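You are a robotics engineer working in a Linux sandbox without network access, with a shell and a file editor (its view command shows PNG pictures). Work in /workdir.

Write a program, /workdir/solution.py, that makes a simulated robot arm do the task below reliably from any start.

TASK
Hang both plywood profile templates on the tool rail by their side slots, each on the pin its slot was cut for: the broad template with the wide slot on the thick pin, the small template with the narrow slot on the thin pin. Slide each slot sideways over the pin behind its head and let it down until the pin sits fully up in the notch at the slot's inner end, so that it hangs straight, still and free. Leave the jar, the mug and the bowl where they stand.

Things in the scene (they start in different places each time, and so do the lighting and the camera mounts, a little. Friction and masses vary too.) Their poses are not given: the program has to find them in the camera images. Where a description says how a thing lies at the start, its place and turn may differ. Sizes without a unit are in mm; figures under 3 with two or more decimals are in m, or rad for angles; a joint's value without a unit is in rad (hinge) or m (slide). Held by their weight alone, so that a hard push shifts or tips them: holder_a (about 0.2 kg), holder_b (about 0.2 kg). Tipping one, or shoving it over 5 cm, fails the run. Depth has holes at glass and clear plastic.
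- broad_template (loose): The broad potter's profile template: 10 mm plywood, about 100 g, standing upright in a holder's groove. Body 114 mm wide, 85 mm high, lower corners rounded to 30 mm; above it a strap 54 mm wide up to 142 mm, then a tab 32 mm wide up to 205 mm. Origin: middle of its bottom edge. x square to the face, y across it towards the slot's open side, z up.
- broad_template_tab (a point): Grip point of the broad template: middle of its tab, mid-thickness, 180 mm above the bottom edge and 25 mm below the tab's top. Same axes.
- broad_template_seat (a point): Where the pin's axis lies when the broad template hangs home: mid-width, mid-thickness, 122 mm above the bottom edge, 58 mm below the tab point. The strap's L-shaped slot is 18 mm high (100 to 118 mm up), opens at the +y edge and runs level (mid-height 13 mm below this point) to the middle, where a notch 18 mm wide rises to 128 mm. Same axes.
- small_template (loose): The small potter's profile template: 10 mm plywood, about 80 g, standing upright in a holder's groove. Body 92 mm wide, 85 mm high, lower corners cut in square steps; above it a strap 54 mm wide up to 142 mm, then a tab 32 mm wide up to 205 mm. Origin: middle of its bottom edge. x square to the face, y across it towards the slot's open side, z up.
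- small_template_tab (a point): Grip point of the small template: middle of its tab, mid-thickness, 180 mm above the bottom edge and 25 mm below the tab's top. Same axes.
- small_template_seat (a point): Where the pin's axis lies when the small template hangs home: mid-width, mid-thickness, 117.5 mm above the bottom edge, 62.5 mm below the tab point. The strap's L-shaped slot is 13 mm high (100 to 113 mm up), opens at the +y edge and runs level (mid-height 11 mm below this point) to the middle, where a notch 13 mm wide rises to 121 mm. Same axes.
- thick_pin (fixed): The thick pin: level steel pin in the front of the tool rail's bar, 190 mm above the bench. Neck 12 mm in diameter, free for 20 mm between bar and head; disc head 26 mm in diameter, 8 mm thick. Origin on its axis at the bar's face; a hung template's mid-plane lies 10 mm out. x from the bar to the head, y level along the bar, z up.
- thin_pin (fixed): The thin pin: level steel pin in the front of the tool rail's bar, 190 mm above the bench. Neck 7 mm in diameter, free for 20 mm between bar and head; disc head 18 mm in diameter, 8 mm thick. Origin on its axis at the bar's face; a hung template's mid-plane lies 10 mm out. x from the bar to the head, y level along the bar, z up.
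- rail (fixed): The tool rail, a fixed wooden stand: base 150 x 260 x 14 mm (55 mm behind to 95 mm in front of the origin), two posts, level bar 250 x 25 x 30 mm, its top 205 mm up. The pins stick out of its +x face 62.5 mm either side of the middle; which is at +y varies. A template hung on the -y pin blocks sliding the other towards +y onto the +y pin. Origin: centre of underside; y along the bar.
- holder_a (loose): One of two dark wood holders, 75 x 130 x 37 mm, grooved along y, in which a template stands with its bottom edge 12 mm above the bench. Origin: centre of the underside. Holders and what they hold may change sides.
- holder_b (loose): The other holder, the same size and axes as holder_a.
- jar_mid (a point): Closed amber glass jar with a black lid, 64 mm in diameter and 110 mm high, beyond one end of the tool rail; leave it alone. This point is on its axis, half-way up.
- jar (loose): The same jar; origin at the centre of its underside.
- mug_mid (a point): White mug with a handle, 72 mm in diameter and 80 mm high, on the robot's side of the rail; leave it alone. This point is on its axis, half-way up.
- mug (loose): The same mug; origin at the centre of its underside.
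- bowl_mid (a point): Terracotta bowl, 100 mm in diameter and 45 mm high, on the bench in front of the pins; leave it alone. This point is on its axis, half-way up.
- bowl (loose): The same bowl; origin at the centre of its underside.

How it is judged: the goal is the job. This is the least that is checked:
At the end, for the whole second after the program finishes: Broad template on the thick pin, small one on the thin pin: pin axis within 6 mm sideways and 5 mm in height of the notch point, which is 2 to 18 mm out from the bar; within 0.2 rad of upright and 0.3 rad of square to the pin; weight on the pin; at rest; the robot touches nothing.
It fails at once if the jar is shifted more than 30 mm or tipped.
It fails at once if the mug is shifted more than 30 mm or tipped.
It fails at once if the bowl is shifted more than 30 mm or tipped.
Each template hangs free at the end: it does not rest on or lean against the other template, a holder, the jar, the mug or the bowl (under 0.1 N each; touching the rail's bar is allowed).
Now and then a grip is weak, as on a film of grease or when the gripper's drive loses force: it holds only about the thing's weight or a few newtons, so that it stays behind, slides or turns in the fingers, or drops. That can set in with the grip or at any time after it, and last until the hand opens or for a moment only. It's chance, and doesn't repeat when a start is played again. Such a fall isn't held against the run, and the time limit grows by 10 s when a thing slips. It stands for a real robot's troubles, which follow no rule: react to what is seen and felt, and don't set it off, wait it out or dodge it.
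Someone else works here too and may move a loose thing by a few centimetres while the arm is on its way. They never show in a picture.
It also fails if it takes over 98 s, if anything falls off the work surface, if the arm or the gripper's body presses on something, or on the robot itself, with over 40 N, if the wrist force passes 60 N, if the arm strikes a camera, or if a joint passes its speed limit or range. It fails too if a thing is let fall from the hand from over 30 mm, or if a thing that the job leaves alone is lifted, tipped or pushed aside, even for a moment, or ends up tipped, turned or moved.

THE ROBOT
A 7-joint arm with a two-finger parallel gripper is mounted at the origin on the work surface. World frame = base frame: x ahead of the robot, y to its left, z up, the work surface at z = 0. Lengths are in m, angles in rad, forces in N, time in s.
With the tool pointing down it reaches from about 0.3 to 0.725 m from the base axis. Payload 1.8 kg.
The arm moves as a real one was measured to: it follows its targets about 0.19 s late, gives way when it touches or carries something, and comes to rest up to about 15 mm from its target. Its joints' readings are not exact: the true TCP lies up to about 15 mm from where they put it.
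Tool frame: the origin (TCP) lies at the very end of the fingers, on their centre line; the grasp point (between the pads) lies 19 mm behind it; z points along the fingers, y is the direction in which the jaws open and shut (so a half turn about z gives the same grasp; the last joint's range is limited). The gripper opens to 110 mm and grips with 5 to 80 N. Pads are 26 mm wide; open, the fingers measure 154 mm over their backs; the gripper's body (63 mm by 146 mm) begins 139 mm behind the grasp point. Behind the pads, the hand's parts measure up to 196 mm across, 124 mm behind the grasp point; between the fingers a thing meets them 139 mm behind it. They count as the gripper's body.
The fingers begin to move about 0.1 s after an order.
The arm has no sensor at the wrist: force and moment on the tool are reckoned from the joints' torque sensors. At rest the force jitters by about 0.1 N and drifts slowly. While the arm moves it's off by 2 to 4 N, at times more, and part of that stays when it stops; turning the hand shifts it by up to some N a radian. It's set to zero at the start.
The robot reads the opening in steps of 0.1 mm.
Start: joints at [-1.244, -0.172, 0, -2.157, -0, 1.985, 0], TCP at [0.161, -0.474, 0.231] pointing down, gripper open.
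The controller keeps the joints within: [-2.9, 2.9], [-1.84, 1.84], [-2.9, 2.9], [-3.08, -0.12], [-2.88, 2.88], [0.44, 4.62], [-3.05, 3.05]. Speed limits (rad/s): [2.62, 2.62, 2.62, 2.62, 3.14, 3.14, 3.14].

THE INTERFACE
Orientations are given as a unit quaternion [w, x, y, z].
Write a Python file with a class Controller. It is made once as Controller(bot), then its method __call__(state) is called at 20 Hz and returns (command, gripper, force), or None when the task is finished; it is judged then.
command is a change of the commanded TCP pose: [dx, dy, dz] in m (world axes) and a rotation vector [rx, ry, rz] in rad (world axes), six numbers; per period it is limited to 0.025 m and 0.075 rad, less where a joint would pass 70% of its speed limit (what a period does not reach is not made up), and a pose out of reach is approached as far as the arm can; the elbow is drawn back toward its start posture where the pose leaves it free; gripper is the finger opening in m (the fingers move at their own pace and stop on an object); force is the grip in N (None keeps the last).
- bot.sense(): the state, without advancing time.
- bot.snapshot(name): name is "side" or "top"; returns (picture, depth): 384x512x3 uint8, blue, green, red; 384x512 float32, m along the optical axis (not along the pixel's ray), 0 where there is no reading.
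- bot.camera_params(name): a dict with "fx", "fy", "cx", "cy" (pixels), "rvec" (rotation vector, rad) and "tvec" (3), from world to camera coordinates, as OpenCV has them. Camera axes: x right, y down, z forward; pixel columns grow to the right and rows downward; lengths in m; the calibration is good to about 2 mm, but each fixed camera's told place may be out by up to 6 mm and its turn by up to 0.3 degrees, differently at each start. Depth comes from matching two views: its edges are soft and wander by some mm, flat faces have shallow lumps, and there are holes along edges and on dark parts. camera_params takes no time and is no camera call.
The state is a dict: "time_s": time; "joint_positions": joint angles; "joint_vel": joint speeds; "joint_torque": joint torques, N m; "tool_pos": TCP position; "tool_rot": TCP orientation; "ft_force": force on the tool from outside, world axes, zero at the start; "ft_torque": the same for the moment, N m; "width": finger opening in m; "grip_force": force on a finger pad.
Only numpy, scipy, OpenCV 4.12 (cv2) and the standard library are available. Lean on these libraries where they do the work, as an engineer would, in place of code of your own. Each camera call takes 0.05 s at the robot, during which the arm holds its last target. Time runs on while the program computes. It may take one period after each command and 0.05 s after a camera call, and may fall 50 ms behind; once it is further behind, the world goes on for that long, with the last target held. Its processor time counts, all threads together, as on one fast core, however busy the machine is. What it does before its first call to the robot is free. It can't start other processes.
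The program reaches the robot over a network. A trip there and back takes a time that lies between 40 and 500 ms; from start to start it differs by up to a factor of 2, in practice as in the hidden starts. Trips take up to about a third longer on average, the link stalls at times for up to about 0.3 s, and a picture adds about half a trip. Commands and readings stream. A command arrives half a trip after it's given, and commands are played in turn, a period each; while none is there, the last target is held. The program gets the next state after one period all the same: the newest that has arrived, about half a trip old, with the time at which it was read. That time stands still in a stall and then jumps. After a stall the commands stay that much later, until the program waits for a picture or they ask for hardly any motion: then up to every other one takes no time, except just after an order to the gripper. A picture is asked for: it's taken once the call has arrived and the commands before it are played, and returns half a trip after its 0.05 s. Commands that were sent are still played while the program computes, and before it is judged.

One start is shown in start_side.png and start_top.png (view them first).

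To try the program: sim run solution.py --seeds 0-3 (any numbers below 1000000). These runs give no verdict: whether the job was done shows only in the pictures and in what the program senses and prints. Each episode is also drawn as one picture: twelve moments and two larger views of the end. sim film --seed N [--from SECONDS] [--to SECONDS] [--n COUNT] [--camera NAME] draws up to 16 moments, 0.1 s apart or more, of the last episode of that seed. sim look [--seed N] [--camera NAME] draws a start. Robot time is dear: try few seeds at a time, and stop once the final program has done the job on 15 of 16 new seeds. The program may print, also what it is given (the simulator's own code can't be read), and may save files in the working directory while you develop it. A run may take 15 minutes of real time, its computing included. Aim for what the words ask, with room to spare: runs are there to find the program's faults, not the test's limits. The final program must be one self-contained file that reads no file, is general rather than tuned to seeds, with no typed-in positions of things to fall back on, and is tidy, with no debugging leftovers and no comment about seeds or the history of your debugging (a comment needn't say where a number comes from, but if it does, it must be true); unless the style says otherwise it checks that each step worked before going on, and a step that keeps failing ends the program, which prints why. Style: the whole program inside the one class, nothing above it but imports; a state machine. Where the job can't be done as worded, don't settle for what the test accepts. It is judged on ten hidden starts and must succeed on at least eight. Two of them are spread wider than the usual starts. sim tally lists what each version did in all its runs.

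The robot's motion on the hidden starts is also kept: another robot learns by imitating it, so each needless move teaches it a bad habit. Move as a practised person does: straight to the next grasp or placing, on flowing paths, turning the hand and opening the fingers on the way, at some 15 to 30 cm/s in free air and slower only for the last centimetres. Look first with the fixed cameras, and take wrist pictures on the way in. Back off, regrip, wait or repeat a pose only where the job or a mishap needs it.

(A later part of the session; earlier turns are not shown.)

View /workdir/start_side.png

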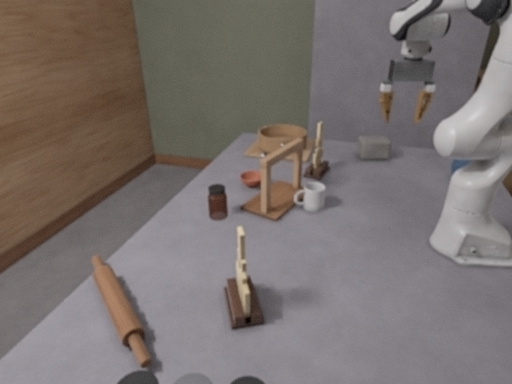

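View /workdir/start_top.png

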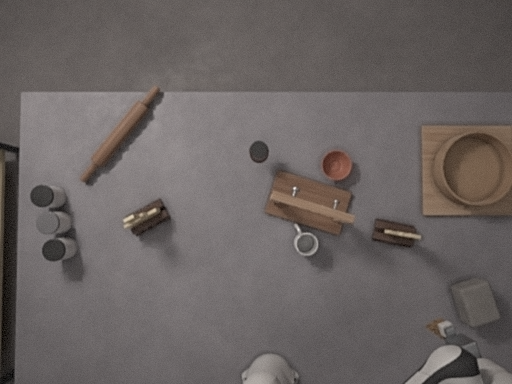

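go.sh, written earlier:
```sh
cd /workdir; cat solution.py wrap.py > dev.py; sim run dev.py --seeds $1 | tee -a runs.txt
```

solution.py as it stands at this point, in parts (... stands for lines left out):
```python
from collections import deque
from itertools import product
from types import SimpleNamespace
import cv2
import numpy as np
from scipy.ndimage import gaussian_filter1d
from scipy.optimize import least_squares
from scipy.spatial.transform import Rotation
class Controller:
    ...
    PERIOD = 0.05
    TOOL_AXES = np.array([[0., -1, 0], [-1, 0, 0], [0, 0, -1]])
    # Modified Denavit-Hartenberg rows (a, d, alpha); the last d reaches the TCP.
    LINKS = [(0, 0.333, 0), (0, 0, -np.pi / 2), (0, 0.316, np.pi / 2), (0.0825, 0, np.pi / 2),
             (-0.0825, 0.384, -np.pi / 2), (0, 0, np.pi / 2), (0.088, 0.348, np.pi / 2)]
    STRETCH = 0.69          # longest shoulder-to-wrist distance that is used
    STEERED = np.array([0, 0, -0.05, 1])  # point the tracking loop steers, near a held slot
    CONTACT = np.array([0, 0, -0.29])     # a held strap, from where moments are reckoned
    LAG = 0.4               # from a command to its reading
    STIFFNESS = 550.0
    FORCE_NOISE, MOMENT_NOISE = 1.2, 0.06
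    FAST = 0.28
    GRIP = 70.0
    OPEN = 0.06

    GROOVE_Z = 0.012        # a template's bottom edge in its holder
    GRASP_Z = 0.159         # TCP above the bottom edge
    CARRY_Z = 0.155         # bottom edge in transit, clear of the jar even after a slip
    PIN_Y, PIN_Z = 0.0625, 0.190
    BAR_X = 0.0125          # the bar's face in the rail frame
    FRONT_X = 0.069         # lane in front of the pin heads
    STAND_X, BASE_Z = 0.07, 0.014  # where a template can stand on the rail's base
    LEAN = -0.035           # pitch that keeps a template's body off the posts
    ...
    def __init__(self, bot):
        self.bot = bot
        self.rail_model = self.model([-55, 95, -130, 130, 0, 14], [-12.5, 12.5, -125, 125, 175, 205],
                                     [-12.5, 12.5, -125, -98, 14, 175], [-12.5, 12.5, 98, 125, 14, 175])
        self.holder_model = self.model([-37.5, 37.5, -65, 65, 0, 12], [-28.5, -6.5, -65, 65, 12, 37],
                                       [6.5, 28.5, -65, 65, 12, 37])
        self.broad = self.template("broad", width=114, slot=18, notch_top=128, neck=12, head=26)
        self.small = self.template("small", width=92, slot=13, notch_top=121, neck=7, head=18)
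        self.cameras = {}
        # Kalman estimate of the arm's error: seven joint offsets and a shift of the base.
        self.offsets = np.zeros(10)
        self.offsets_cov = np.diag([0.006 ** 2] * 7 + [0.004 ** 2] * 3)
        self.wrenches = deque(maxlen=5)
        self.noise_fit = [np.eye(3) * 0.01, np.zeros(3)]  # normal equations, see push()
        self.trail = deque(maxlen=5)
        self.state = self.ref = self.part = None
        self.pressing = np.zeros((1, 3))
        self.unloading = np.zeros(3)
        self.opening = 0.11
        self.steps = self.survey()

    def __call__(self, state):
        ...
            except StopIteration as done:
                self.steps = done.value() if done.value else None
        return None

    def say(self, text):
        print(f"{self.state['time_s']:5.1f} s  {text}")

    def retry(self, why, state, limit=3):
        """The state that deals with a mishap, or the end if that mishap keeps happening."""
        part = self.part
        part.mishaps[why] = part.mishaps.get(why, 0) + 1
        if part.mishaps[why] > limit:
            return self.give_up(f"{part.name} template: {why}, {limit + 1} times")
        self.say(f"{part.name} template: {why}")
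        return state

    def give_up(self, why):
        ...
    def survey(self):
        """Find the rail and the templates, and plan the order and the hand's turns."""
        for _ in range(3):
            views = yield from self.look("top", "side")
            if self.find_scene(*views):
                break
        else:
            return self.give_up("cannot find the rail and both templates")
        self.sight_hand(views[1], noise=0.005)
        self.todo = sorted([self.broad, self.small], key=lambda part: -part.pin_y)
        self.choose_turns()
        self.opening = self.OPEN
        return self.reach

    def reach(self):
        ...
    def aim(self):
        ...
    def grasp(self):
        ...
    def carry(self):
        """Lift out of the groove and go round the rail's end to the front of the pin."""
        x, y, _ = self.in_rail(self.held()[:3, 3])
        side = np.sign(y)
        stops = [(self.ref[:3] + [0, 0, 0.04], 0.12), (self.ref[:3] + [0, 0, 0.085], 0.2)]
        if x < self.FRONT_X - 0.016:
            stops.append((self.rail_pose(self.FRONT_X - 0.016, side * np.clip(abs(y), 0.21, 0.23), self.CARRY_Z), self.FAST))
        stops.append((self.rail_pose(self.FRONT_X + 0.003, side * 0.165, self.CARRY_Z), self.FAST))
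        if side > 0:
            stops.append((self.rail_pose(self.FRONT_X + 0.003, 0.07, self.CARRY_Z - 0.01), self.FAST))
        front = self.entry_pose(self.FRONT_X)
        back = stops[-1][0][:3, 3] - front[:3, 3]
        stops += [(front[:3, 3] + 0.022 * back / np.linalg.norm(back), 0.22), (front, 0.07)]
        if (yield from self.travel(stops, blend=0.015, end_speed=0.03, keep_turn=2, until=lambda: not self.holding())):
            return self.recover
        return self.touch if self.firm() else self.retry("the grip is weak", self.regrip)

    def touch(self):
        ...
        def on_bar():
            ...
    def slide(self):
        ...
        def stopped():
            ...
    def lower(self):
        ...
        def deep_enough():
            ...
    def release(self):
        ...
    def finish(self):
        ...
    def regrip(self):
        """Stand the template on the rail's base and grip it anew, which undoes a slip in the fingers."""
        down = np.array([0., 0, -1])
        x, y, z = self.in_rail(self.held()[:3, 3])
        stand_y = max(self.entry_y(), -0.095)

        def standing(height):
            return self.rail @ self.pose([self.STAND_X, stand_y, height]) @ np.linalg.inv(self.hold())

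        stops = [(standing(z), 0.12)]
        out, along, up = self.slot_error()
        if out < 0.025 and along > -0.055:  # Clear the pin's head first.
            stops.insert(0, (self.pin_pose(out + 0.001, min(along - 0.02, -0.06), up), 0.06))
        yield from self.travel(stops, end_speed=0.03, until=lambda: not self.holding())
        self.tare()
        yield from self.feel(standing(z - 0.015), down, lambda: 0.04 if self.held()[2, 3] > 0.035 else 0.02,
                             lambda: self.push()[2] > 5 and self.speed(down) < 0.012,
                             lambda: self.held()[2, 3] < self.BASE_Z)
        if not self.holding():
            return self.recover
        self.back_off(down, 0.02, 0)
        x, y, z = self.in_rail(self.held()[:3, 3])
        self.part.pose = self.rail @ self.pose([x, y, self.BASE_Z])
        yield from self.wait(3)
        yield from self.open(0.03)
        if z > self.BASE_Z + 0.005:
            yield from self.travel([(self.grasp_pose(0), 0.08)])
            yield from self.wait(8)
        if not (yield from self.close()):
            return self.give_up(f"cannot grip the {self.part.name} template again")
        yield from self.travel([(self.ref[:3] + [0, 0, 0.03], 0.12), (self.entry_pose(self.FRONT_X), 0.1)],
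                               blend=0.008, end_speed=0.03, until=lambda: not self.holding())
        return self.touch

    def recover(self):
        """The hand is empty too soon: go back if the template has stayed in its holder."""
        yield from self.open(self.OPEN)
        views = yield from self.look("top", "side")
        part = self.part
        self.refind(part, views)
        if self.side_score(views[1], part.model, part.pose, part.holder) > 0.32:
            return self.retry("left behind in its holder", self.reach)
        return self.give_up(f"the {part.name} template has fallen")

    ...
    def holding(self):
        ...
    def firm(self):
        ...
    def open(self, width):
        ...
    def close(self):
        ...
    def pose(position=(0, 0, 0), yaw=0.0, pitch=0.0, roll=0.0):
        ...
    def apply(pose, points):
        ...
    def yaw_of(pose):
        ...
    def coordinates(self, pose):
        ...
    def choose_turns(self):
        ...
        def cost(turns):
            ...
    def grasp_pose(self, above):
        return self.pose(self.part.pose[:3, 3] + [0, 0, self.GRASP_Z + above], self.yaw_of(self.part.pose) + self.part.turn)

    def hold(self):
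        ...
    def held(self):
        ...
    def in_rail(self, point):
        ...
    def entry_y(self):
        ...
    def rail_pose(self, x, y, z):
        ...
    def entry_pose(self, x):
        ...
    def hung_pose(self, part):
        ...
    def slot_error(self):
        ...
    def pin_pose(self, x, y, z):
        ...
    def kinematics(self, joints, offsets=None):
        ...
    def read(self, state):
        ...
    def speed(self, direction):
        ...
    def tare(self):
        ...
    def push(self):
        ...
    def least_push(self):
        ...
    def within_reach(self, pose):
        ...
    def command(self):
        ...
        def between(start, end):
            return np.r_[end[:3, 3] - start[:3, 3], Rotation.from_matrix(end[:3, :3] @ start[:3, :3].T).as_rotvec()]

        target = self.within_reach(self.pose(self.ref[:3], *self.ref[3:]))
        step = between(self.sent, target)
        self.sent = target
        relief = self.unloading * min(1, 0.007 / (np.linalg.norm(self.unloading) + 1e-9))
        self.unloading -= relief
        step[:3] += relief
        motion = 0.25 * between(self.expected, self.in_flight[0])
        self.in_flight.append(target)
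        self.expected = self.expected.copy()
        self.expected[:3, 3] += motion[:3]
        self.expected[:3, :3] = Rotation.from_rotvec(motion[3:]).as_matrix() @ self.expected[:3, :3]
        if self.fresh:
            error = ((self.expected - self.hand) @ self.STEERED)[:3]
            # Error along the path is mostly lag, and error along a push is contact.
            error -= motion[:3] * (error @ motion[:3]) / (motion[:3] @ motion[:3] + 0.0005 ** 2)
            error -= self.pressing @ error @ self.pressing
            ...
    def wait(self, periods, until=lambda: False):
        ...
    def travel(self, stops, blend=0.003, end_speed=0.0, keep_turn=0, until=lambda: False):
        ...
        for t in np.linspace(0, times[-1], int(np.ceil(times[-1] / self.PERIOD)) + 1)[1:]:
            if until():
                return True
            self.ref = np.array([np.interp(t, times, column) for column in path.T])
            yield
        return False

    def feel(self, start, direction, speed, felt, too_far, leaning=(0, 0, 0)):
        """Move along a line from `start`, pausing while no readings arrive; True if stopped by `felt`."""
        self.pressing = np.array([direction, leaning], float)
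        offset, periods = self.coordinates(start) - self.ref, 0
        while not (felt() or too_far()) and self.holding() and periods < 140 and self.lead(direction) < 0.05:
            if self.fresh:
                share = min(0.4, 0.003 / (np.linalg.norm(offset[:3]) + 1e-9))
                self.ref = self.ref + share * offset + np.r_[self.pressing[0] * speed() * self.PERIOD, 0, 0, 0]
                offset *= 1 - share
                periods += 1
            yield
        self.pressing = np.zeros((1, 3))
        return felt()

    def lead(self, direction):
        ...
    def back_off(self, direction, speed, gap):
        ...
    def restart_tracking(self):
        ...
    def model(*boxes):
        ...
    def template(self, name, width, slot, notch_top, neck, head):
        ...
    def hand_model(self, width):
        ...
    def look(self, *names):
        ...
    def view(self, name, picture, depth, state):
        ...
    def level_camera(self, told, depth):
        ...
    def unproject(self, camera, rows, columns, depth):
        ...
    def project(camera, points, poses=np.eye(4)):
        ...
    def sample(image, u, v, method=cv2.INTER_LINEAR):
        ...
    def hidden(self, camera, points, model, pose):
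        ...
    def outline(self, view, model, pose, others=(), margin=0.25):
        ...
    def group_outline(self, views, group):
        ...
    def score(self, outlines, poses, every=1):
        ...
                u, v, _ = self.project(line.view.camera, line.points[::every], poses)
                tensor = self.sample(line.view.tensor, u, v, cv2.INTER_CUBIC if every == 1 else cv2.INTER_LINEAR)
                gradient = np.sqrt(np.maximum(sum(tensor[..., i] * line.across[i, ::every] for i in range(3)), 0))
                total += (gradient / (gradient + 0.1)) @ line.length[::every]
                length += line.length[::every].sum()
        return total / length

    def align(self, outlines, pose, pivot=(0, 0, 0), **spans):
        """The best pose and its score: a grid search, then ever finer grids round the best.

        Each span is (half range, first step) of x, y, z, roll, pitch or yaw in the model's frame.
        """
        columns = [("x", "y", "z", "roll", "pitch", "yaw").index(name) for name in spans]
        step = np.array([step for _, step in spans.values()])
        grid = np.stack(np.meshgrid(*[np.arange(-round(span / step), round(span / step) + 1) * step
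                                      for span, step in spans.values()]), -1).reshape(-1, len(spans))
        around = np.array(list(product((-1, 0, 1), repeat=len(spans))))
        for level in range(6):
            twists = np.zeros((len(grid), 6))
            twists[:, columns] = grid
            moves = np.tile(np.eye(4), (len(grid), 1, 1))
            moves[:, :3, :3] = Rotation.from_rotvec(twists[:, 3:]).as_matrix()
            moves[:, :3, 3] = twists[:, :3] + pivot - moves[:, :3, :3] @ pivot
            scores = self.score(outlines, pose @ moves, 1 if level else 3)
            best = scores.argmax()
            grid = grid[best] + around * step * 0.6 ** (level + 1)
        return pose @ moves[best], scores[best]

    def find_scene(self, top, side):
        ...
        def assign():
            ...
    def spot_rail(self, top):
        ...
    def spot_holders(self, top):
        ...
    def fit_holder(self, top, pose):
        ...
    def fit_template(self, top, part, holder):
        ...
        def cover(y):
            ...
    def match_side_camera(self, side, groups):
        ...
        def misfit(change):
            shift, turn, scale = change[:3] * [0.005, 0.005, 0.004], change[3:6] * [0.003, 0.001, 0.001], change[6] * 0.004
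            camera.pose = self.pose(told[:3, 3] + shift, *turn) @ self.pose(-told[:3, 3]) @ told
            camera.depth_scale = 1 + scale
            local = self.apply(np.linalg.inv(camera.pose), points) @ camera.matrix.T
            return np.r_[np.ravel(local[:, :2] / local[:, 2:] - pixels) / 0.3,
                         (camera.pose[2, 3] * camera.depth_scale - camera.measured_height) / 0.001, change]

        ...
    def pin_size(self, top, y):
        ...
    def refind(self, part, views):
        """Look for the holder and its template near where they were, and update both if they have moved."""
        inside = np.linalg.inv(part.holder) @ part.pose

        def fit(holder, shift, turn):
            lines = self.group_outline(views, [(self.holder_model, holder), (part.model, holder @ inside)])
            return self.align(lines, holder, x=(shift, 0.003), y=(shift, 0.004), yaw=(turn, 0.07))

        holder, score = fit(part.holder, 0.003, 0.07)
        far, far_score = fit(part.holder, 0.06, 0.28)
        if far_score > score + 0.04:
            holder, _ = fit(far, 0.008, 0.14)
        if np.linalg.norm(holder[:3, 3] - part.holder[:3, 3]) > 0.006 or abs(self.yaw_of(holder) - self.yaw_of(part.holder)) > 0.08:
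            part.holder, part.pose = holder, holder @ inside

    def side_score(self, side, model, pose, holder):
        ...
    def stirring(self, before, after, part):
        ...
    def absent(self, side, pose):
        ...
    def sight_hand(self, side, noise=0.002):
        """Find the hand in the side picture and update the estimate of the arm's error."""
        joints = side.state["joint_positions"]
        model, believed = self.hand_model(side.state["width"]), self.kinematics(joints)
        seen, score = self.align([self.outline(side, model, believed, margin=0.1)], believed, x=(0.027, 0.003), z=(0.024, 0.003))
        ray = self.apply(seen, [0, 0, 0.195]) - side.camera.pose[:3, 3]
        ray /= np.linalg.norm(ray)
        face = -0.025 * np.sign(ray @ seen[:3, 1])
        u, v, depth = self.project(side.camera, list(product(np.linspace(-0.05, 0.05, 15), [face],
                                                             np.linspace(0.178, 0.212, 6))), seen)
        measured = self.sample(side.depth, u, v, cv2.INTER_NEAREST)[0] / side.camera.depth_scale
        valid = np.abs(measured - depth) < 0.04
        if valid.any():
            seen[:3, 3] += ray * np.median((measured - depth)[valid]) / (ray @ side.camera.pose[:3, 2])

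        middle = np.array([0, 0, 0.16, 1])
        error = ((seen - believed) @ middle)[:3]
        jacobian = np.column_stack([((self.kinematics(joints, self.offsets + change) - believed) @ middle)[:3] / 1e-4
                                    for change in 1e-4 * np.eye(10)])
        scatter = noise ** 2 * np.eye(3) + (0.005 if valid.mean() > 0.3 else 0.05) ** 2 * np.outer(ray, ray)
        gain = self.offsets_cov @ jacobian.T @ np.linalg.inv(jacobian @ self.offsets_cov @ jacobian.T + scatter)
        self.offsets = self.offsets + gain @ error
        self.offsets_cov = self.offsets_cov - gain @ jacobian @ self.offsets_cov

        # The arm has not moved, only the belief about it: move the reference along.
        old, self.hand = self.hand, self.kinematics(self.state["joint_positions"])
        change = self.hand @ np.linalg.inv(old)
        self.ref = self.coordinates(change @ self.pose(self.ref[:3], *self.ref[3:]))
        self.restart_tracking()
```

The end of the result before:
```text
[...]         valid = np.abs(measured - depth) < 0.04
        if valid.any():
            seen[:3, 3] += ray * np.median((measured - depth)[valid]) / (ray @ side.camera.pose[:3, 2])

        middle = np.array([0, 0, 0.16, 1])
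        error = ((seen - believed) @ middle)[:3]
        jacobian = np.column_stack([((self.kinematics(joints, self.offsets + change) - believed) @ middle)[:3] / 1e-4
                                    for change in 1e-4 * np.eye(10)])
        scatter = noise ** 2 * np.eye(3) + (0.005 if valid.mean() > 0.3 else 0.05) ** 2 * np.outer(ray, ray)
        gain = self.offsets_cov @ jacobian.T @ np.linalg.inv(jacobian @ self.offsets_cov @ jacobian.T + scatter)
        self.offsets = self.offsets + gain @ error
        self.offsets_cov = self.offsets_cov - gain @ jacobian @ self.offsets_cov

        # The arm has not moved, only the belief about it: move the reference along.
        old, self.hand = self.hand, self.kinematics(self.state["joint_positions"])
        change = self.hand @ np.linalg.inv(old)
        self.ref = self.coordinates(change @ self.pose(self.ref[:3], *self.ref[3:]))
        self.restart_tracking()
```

```bash
cd /workdir && cp solution.py prev.py && python3 - <<'E'
s=open('solution.py').read()
def r(a,b):
    global s
    assert s.count(a)==1,(a,s.count(a))
    s=s.replace(a,b)
r('''    STIFFNESS = 550.0
    FORCE_NOISE, MOMENT_NOISE = 1.2, 0.06
    FAST = 0.28
    GRIP = 70.0
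    OPEN = 0.06
''','''    STIFFNESS = 550.0       # how the arm gives way, N/m
    FORCE_NOISE, MOMENT_NOISE = 1.2, 0.06
    FAST = 0.28             # speed in free air
    GRIP = 70.0
    OPEN = 0.06             # finger opening round a tab
    RETRIES = 3
''')
r('''def retry(self, why, state, limit=3):''','''def retry(self, why, state):''')
r('''        if part.mishaps[why] > limit:
            return self.give_up(f"{part.name} template: {why}, {limit + 1} times")''','''        if part.mishaps[why] > self.RETRIES:
            return self.give_up(f"{part.name} template: {why}, {part.mishaps[why]} times")''')
r('''        self.pressing = np.zeros((1, 3))
        self.unloading''','''        self.pressing = np.zeros(3)
        self.unloading''')
r('''        self.todo = sorted([self.broad''','''        # The +y pin goes first: a template on the other pin would block the way to it.
        self.todo = sorted([self.broad''')
r('''            stops.append((self.rail_pose(self.FRONT_X - 0.016, side * np.clip(abs(y), 0.21, 0.23), self.CARRY_Z), self.FAST))
''','''            corner = self.rail_pose(self.FRONT_X - 0.016, side * np.clip(abs(y), 0.21, 0.23), self.CARRY_Z)
            stops.append((corner, self.FAST))
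''')
r('''        x, y, z = self.in_rail(self.held()[:3, 3])
        stand_y''','''        z = self.held()[2, 3]
        stand_y''')
r('''        return self.pose(self.part.pose[:3, 3] + [0, 0, self.GRASP_Z + above], self.yaw_of(self.part.pose) + self.part.turn)
''','''        part = self.part
        return self.pose(part.pose[:3, 3] + [0, 0, self.GRASP_Z + above], self.yaw_of(part.pose) + part.turn)
''')
r("error -= self.pressing @ error @ self.pressing","error -= self.pressing * (error @ self.pressing)")
r("felt, too_far, leaning=(0, 0, 0)):","felt, too_far):")
r("self.pressing = np.array([direction, leaning], float)","self.pressing = direction")
r("np.r_[self.pressing[0] * speed()","np.r_[direction * speed()")
r('''        self.pressing = np.zeros((1, 3))
        return felt''','''        self.pressing = np.zeros(3)
        return felt''')
r("def align(self, outlines, pose, pivot=(0, 0, 0), **spans)","def align(self, outlines, pose, **spans)")
r("twists[:, :3] + pivot - moves[:, :3, :3] @ pivot","twists[:, :3]")
r('''            shift, turn, scale = change[:3] * [0.005, 0.005, 0.004], change[3:6] * [0.003, 0.001, 0.001], change[6] * 0.004
''','''            shift, turn = change[:3] * [0.005, 0.005, 0.004], change[3:6] * [0.003, 0.001, 0.001]
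''')
r("camera.depth_scale = 1 + scale","camera.depth_scale = 1 + change[6] * 0.004")
r('''        if np.linalg.norm(holder[:3, 3] - part.holder[:3, 3]) > 0.006 or abs(self.yaw_of(holder) - self.yaw_of(part.holder)) > 0.08:
''','''        move = np.linalg.inv(part.holder) @ holder
        if np.linalg.norm(move[:3, 3]) > 0.006 or abs(self.yaw_of(move)) > 0.08:
''')
r('''        seen, score = self.align([self.outline(side, model, believed, margin=0.1)], believed, x=(0.027, 0.003), z=(0.024, 0.003))
''','''        line = self.outline(side, model, believed, margin=0.1)
        seen, _ = self.align([line], believed, x=(0.027, 0.003), z=(0.024, 0.003))
''')
open('solution.py','w').write(s)
E
awk 'length>120{print FILENAME": "FNR}' solution.py; python3 -m pyflakes solution.py 2>&1 | head; grep -n "pivot\|leaning" solution.py; cat wrap.py; cat go.sh; sim tally | tail -30
```

```text

import pickle as _pk, time as _tm
np.set_printoptions(precision=2, suppress=True, linewidth=200)
class Controller(Controller):
    def __init__(s, bot):
        super().__init__(bot); s._log=[]; s._pics=[]; s._name='/workdir/logs/%d.pkl'%(_tm.time_ns()%10**9); print('LOG',s._name)
    def view(s,name,pic,dep,st):
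        v=super().view(name,pic,dep,st)
        s._pics.append(dict(name=name,pic=pic,dep=dep,st=st,cam=s.bot.camera_params(name),phase=s.steps.__name__,n=len(s._log),mem=s._mem()))
        return v
    def _mem(s):
        return _pk.dumps({k:v for k,v in s.__dict__.items() if k not in('bot','steps','_log','_pics') and not callable(v)})
    def __call__(s,st):
        out=None
        try:
            out=super().__call__(st)
            if out is not None: s._log.append(dict(st,phase=s.steps.__name__,cmd=out[0],open=out[1],ref=s.ref.copy(),hand=s.hand,exp=s.expected))
        finally:
            if out is None or st['time_s']>96: _pk.dump((s._log,s._pics,s._mem()),open(s._name,'wb'))
        return out
cd /workdir; cat solution.py wrap.py > dev.py; sim run dev.py --seeds $1 | tee -a runs.txt
version 1, cap.py: 2 runs, on seeds 0-1; peak wrist force 0 N, highest fall 0 mm, largest shift of a thing to be left alone 0 mm
version 2, cap.py: 14 runs, on seeds 2-15; peak wrist force 0 N, highest fall 0 mm, largest shift of a thing to be left alone 0 mm
version 3, exp.py: 1 runs, on seeds 0; peak wrist force 11 N, highest fall 0 mm, largest shift of a thing to be left alone 1 mm
version 4, dev.py: 3 runs, on seeds 0-2; peak wrist force 8 N, highest fall 30 mm, largest shift of a thing to be left alone 11 mm
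version 5, dev.py: 6 runs, on seeds 1,3-7; peak wrist force 13 N, highest fall 26 mm, largest shift of a thing to be left alone 12 mm
version 6, dev.py: 8 runs, on seeds 4-5,8-13; peak wrist force 12 N, highest fall 0 mm, largest shift of a thing to be left alone 10 mm
version 7, dev.py: 4 runs, on seeds 4,8,14-15; peak wrist force 9 N, highest fall 0 mm, largest shift of a thing to be left alone 7 mm
version 8, dev.py: 3 runs, on seeds 16-18; peak wrist force 9 N, highest fall 0 mm, largest shift of a thing to be left alone 18 mm
The program as it stands hasn't run.
```

```bash
cd /workdir && tail -70 runs.txt; cat cl.py; cat fault.py; sim --help
```

```text
  printed:
    LOG /workdir/logs/641102211.pkl
      0.5 s  id margin 74
      0.5 s  hand 0.43 0.99 innov [  1.47   6.57 -10.38] total [  1.47   6.57 -10.08]
      4.8 s  hand 0.36 1.00 innov [-8.49  1.43 -1.11] total [-10.52   2.59  -6.95]
      4.8 s  refind 0.27 0.37 [-6.67  2.64] [-15.77  35.54]
      4.8 s  template 0.39
      4.8 s  small template has moved by 40 mm
    refound error [-0.22  0.91 10.  ]
      8.0 s  refind 0.37 0.37 [-6.37  3.25] [-6.96  3.82]
      8.0 s  template 0.39
      8.0 s  small template: left behind in its holder
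      9.4 s  hand 0.38 0.98 innov [-1.46  0.62  1.34] total [-11.32   2.64  -5.61]
      9.4 s  refind 0.39 0.39 [-2.32 -0.66] [-2.32 -0.66]
      9.4 s  template 0.39
    refound error [ -7.37   1.09 -10.61]
     15.8 s  touch True [  4.71 -52.64   0.76] [1.01 0.15 0.57] least 1.0
     18.0 s  slide True [10.4  -7.23  0.05] [ 0.33 -2.9   0.03] firm True
     18.8 s  lower True [ 11.59  -7.87 -11.03] [-1.54  1.84  5.76] drop 0.011 firm True
     22.8 s  hand 0.47 1.00 innov [ 1.33  2.19 -3.79] total [ -1.69   8.74 -10.08]
     22.8 s  refind 0.22 0.41 [11.64 -2.57] [ 37.49 -21.29]
     22.8 s  template 0.42
     22.8 s  broad template has moved by 43 mm
    refound error [ 0.45  1.85 -4.31]
     28.9 s  touch True [  3.07 -60.26   1.48] [ 1.56 -0.24 -0.8 ] least 1.0
     30.4 s  slide True [  7.46 -33.82  -0.78] [-1.85 -5.55  1.2 ] firm True
     30.4 s  broad template: the slot missed the pin
     33.1 s  stand [ 68.91 -97.17  22.7 ] [-0.7   0.83  5.49]
     37.2 s  touch True [  2.82 -58.44   1.01] [ 3.32 -0.02 -0.97] least 1.0
     40.0 s  slide True [10.69  1.17 -1.15] [-0.18 -2.82  0.56] firm True
     40.9 s  lower True [  4.31   0.24 -13.46] [-1.64  2.64  6.29] drop 0.013 firm True
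     44.0 s  both templates hang still
seed 18: ran (44.37 s, 0.57 s of it while the program computed)
  peaks (forces smoothed over 0.04 s; joint_speed as a share of its limit): {'wrist_N': 9.12, 'joint_speed': 0.34}
  printed:
    LOG /workdir/logs/548999877.pkl
      0.5 s  id margin 109
      0.5 s  hand 0.45 1.00 innov [ 2.79  0.32 -7.99] total [ 2.79  0.33 -7.69]
      3.5 s  hand 0.45 1.00 innov [-1.14 -0.61 -8.88] total [ -0.76   0.97 -13.21]
      3.5 s  refind 0.27 0.45 [-7.54 -1.04] [-39.2   19.36]
      3.5 s  template 0.48
      3.5 s  broad template has moved by 37 mm
    refound error [ 0.58 -2.95  2.34]
      6.6 s  refind 0.47 0.47 [-0.4  1.6] [-0.4  1.6]
      6.6 s  template 0.48
      6.6 s  broad template: left behind in its holder
      7.9 s  hand 0.46 1.00 innov [-1.03  1.29  1.21] total [ -2.8    3.75 -10.03]
      7.9 s  refind 0.47 0.47 [0.04 0.35] [0.04 0.35]
      7.9 s  template 0.48
    refound error [ 0.58 -2.95  2.34]
     14.6 s  touch True [  9.83 -61.68   1.06] [ 2.01 -0.43  0.41] least 1.0
     17.8 s  slide True [14.15  6.41 -0.06] [ 0.73 -2.1   2.21] firm True
     18.7 s  lower True [ 13.93   5.64 -13.11] [-1.89  0.87  5.08] drop 0.013 firm True
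     21.8 s  hand 0.51 1.00 innov [-4.73 -2.08  4.5 ] total [-7.95 -2.18 -7.09]
     21.8 s  refind 0.31 0.50 [ 2.69 -4.47] [ 27.24 -36.33]
     21.8 s  template 0.49
     21.8 s  small template has moved by 45 mm
    refound error [ 0.62 -0.45 -1.49]
     28.4 s  touch True [  5.75 -50.58   0.63] [1.91 0.68 0.09] least 1.0
     29.6 s  slide True [ 12.62 -32.06  -1.26] [ 0.33 -5.65  1.93] firm True
     29.6 s  small template: the slot missed the pin
     32.4 s  stand [ 70.24 -96.24  22.72] [-0.38  0.46  5.09]
     36.1 s  touch True [  6.13 -54.85  -1.7 ] [ 1.63  0.16 -0.79] least 1.0
     38.6 s  slide True [9.12 0.33 0.03] [-0.37 -2.6  -1.08] firm True
     39.5 s  lower True [  8.88  -2.21 -11.44] [-1.59  1.38  4.38] drop 0.011 firm True
     42.9 s  both templates hang still
seed 16 drawn, picture: /workdir/pics/film_41_16.png
seed 17 drawn, picture: /workdir/pics/film_41_17.png
seed 18 drawn, picture: /workdir/pics/film_41_18.png
3 run
from rp import *
import re
np.set_printoptions(precision=0,floatmode='fixed',sign=' ')
txt=open('runs.txt').read();L=re.findall(r'seed (\d+): .*?LOG /workdir/logs/(\d+)',txt,re.S)[-int(sys.argv[1]):]
def dist(P,B): return np.linalg.norm(np.maximum(np.maximum(B[:,:,0]-P[:,None],P[:,None]-B[:,:,1]),0),axis=2).min()
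for s,n in L:
    log,pics,mem=load(n);c=restore(mem);order=sorted((c.broad,c.small),key=lambda p:-p.pin_y);inv=np.linalg.inv(c.rail)
    pins=np.array([[[.0125,.0405],[p.pin_y-p.head/2,p.pin_y+p.head/2],[.19-p.head/2,.19+p.head/2]] for p in order])
    hung=order[0].model.boxes+c.in_rail(c.hung_pose(order[0])[:3,3])[:,None];jar=np.array([[[.055,.17],[.15,.24],[0,.11]]])
    k=0;o={};prev='';
    for l in log:
        if prev=='release' and l['phase']!='release': k+=1
        prev=l['phase']
        def put(key,v): o[key]=min(o.get(key,9),v)
        if l['phase']=='carry' or l['phase']=='touch' and c.in_rail(l['hand'][:3,3])[0]>.055:
            p=order[k];P=c.apply(inv@l['hand']@c.pose([0,0,-.159],p.turn),p.model.points)
            put('rail%d'%k,dist(P,c.rail_model.boxes));put('pins%d'%k,dist(P,pins));put('jar%d'%k,dist(P,jar))
            if k: put('hung',dist(P,hung))
        if l['phase'] in('reach','finish') and k==1:
            put('fing',dist(c.apply(inv@l['hand'],[[x,y,0] for x in(-.03,.03) for y in(-.013,0,.013)]),hung[-1:]))
    print(s,{a:round(b*1e3) for a,b in o.items()},'q4max %.2f q7 %.2f'%(max(l['joint_positions'][3] for l in log),max(abs(l['joint_positions'][6]) for l in log)))

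class Controller(Controller):
    done=()
    def once(s,k):
        if k in s.done: return False
        s.done+=(k,);return True
    def reach(s):
        p=s.todo[0]
        if s.once('mv'+p.name):
            d=s.pose([.03,-.025,0] if len(s.todo)==2 else [-.02,.04,0],.15);i=np.linalg.inv(p.holder)@p.pose;s.true=p.pose.copy();p.holder=p.holder@d;p.pose=p.holder@i
        return (yield from super().reach())
    def grasp(s):
        print('refound error',(np.linalg.inv(s.true)@s.part.pose)[[0,1,1],[3,3,0]]*1e3)
        return (yield from super().grasp())
    def carry(s):
        if len(s.todo)==2 and s.once('behind'):
            g=super().carry()
            s.opening=.02
            return (yield from g)
        if len(s.todo)==1 and s.once('slid'):
            s.part.pose=s.part.pose@s.pose([0,0,.009])
        return (yield from super().carry())
usage: sim [-h] {run,look,film,tally} ...

positional arguments:
  {run,look,film,tally}

options:
  -h, --help            show this help message and exit
```

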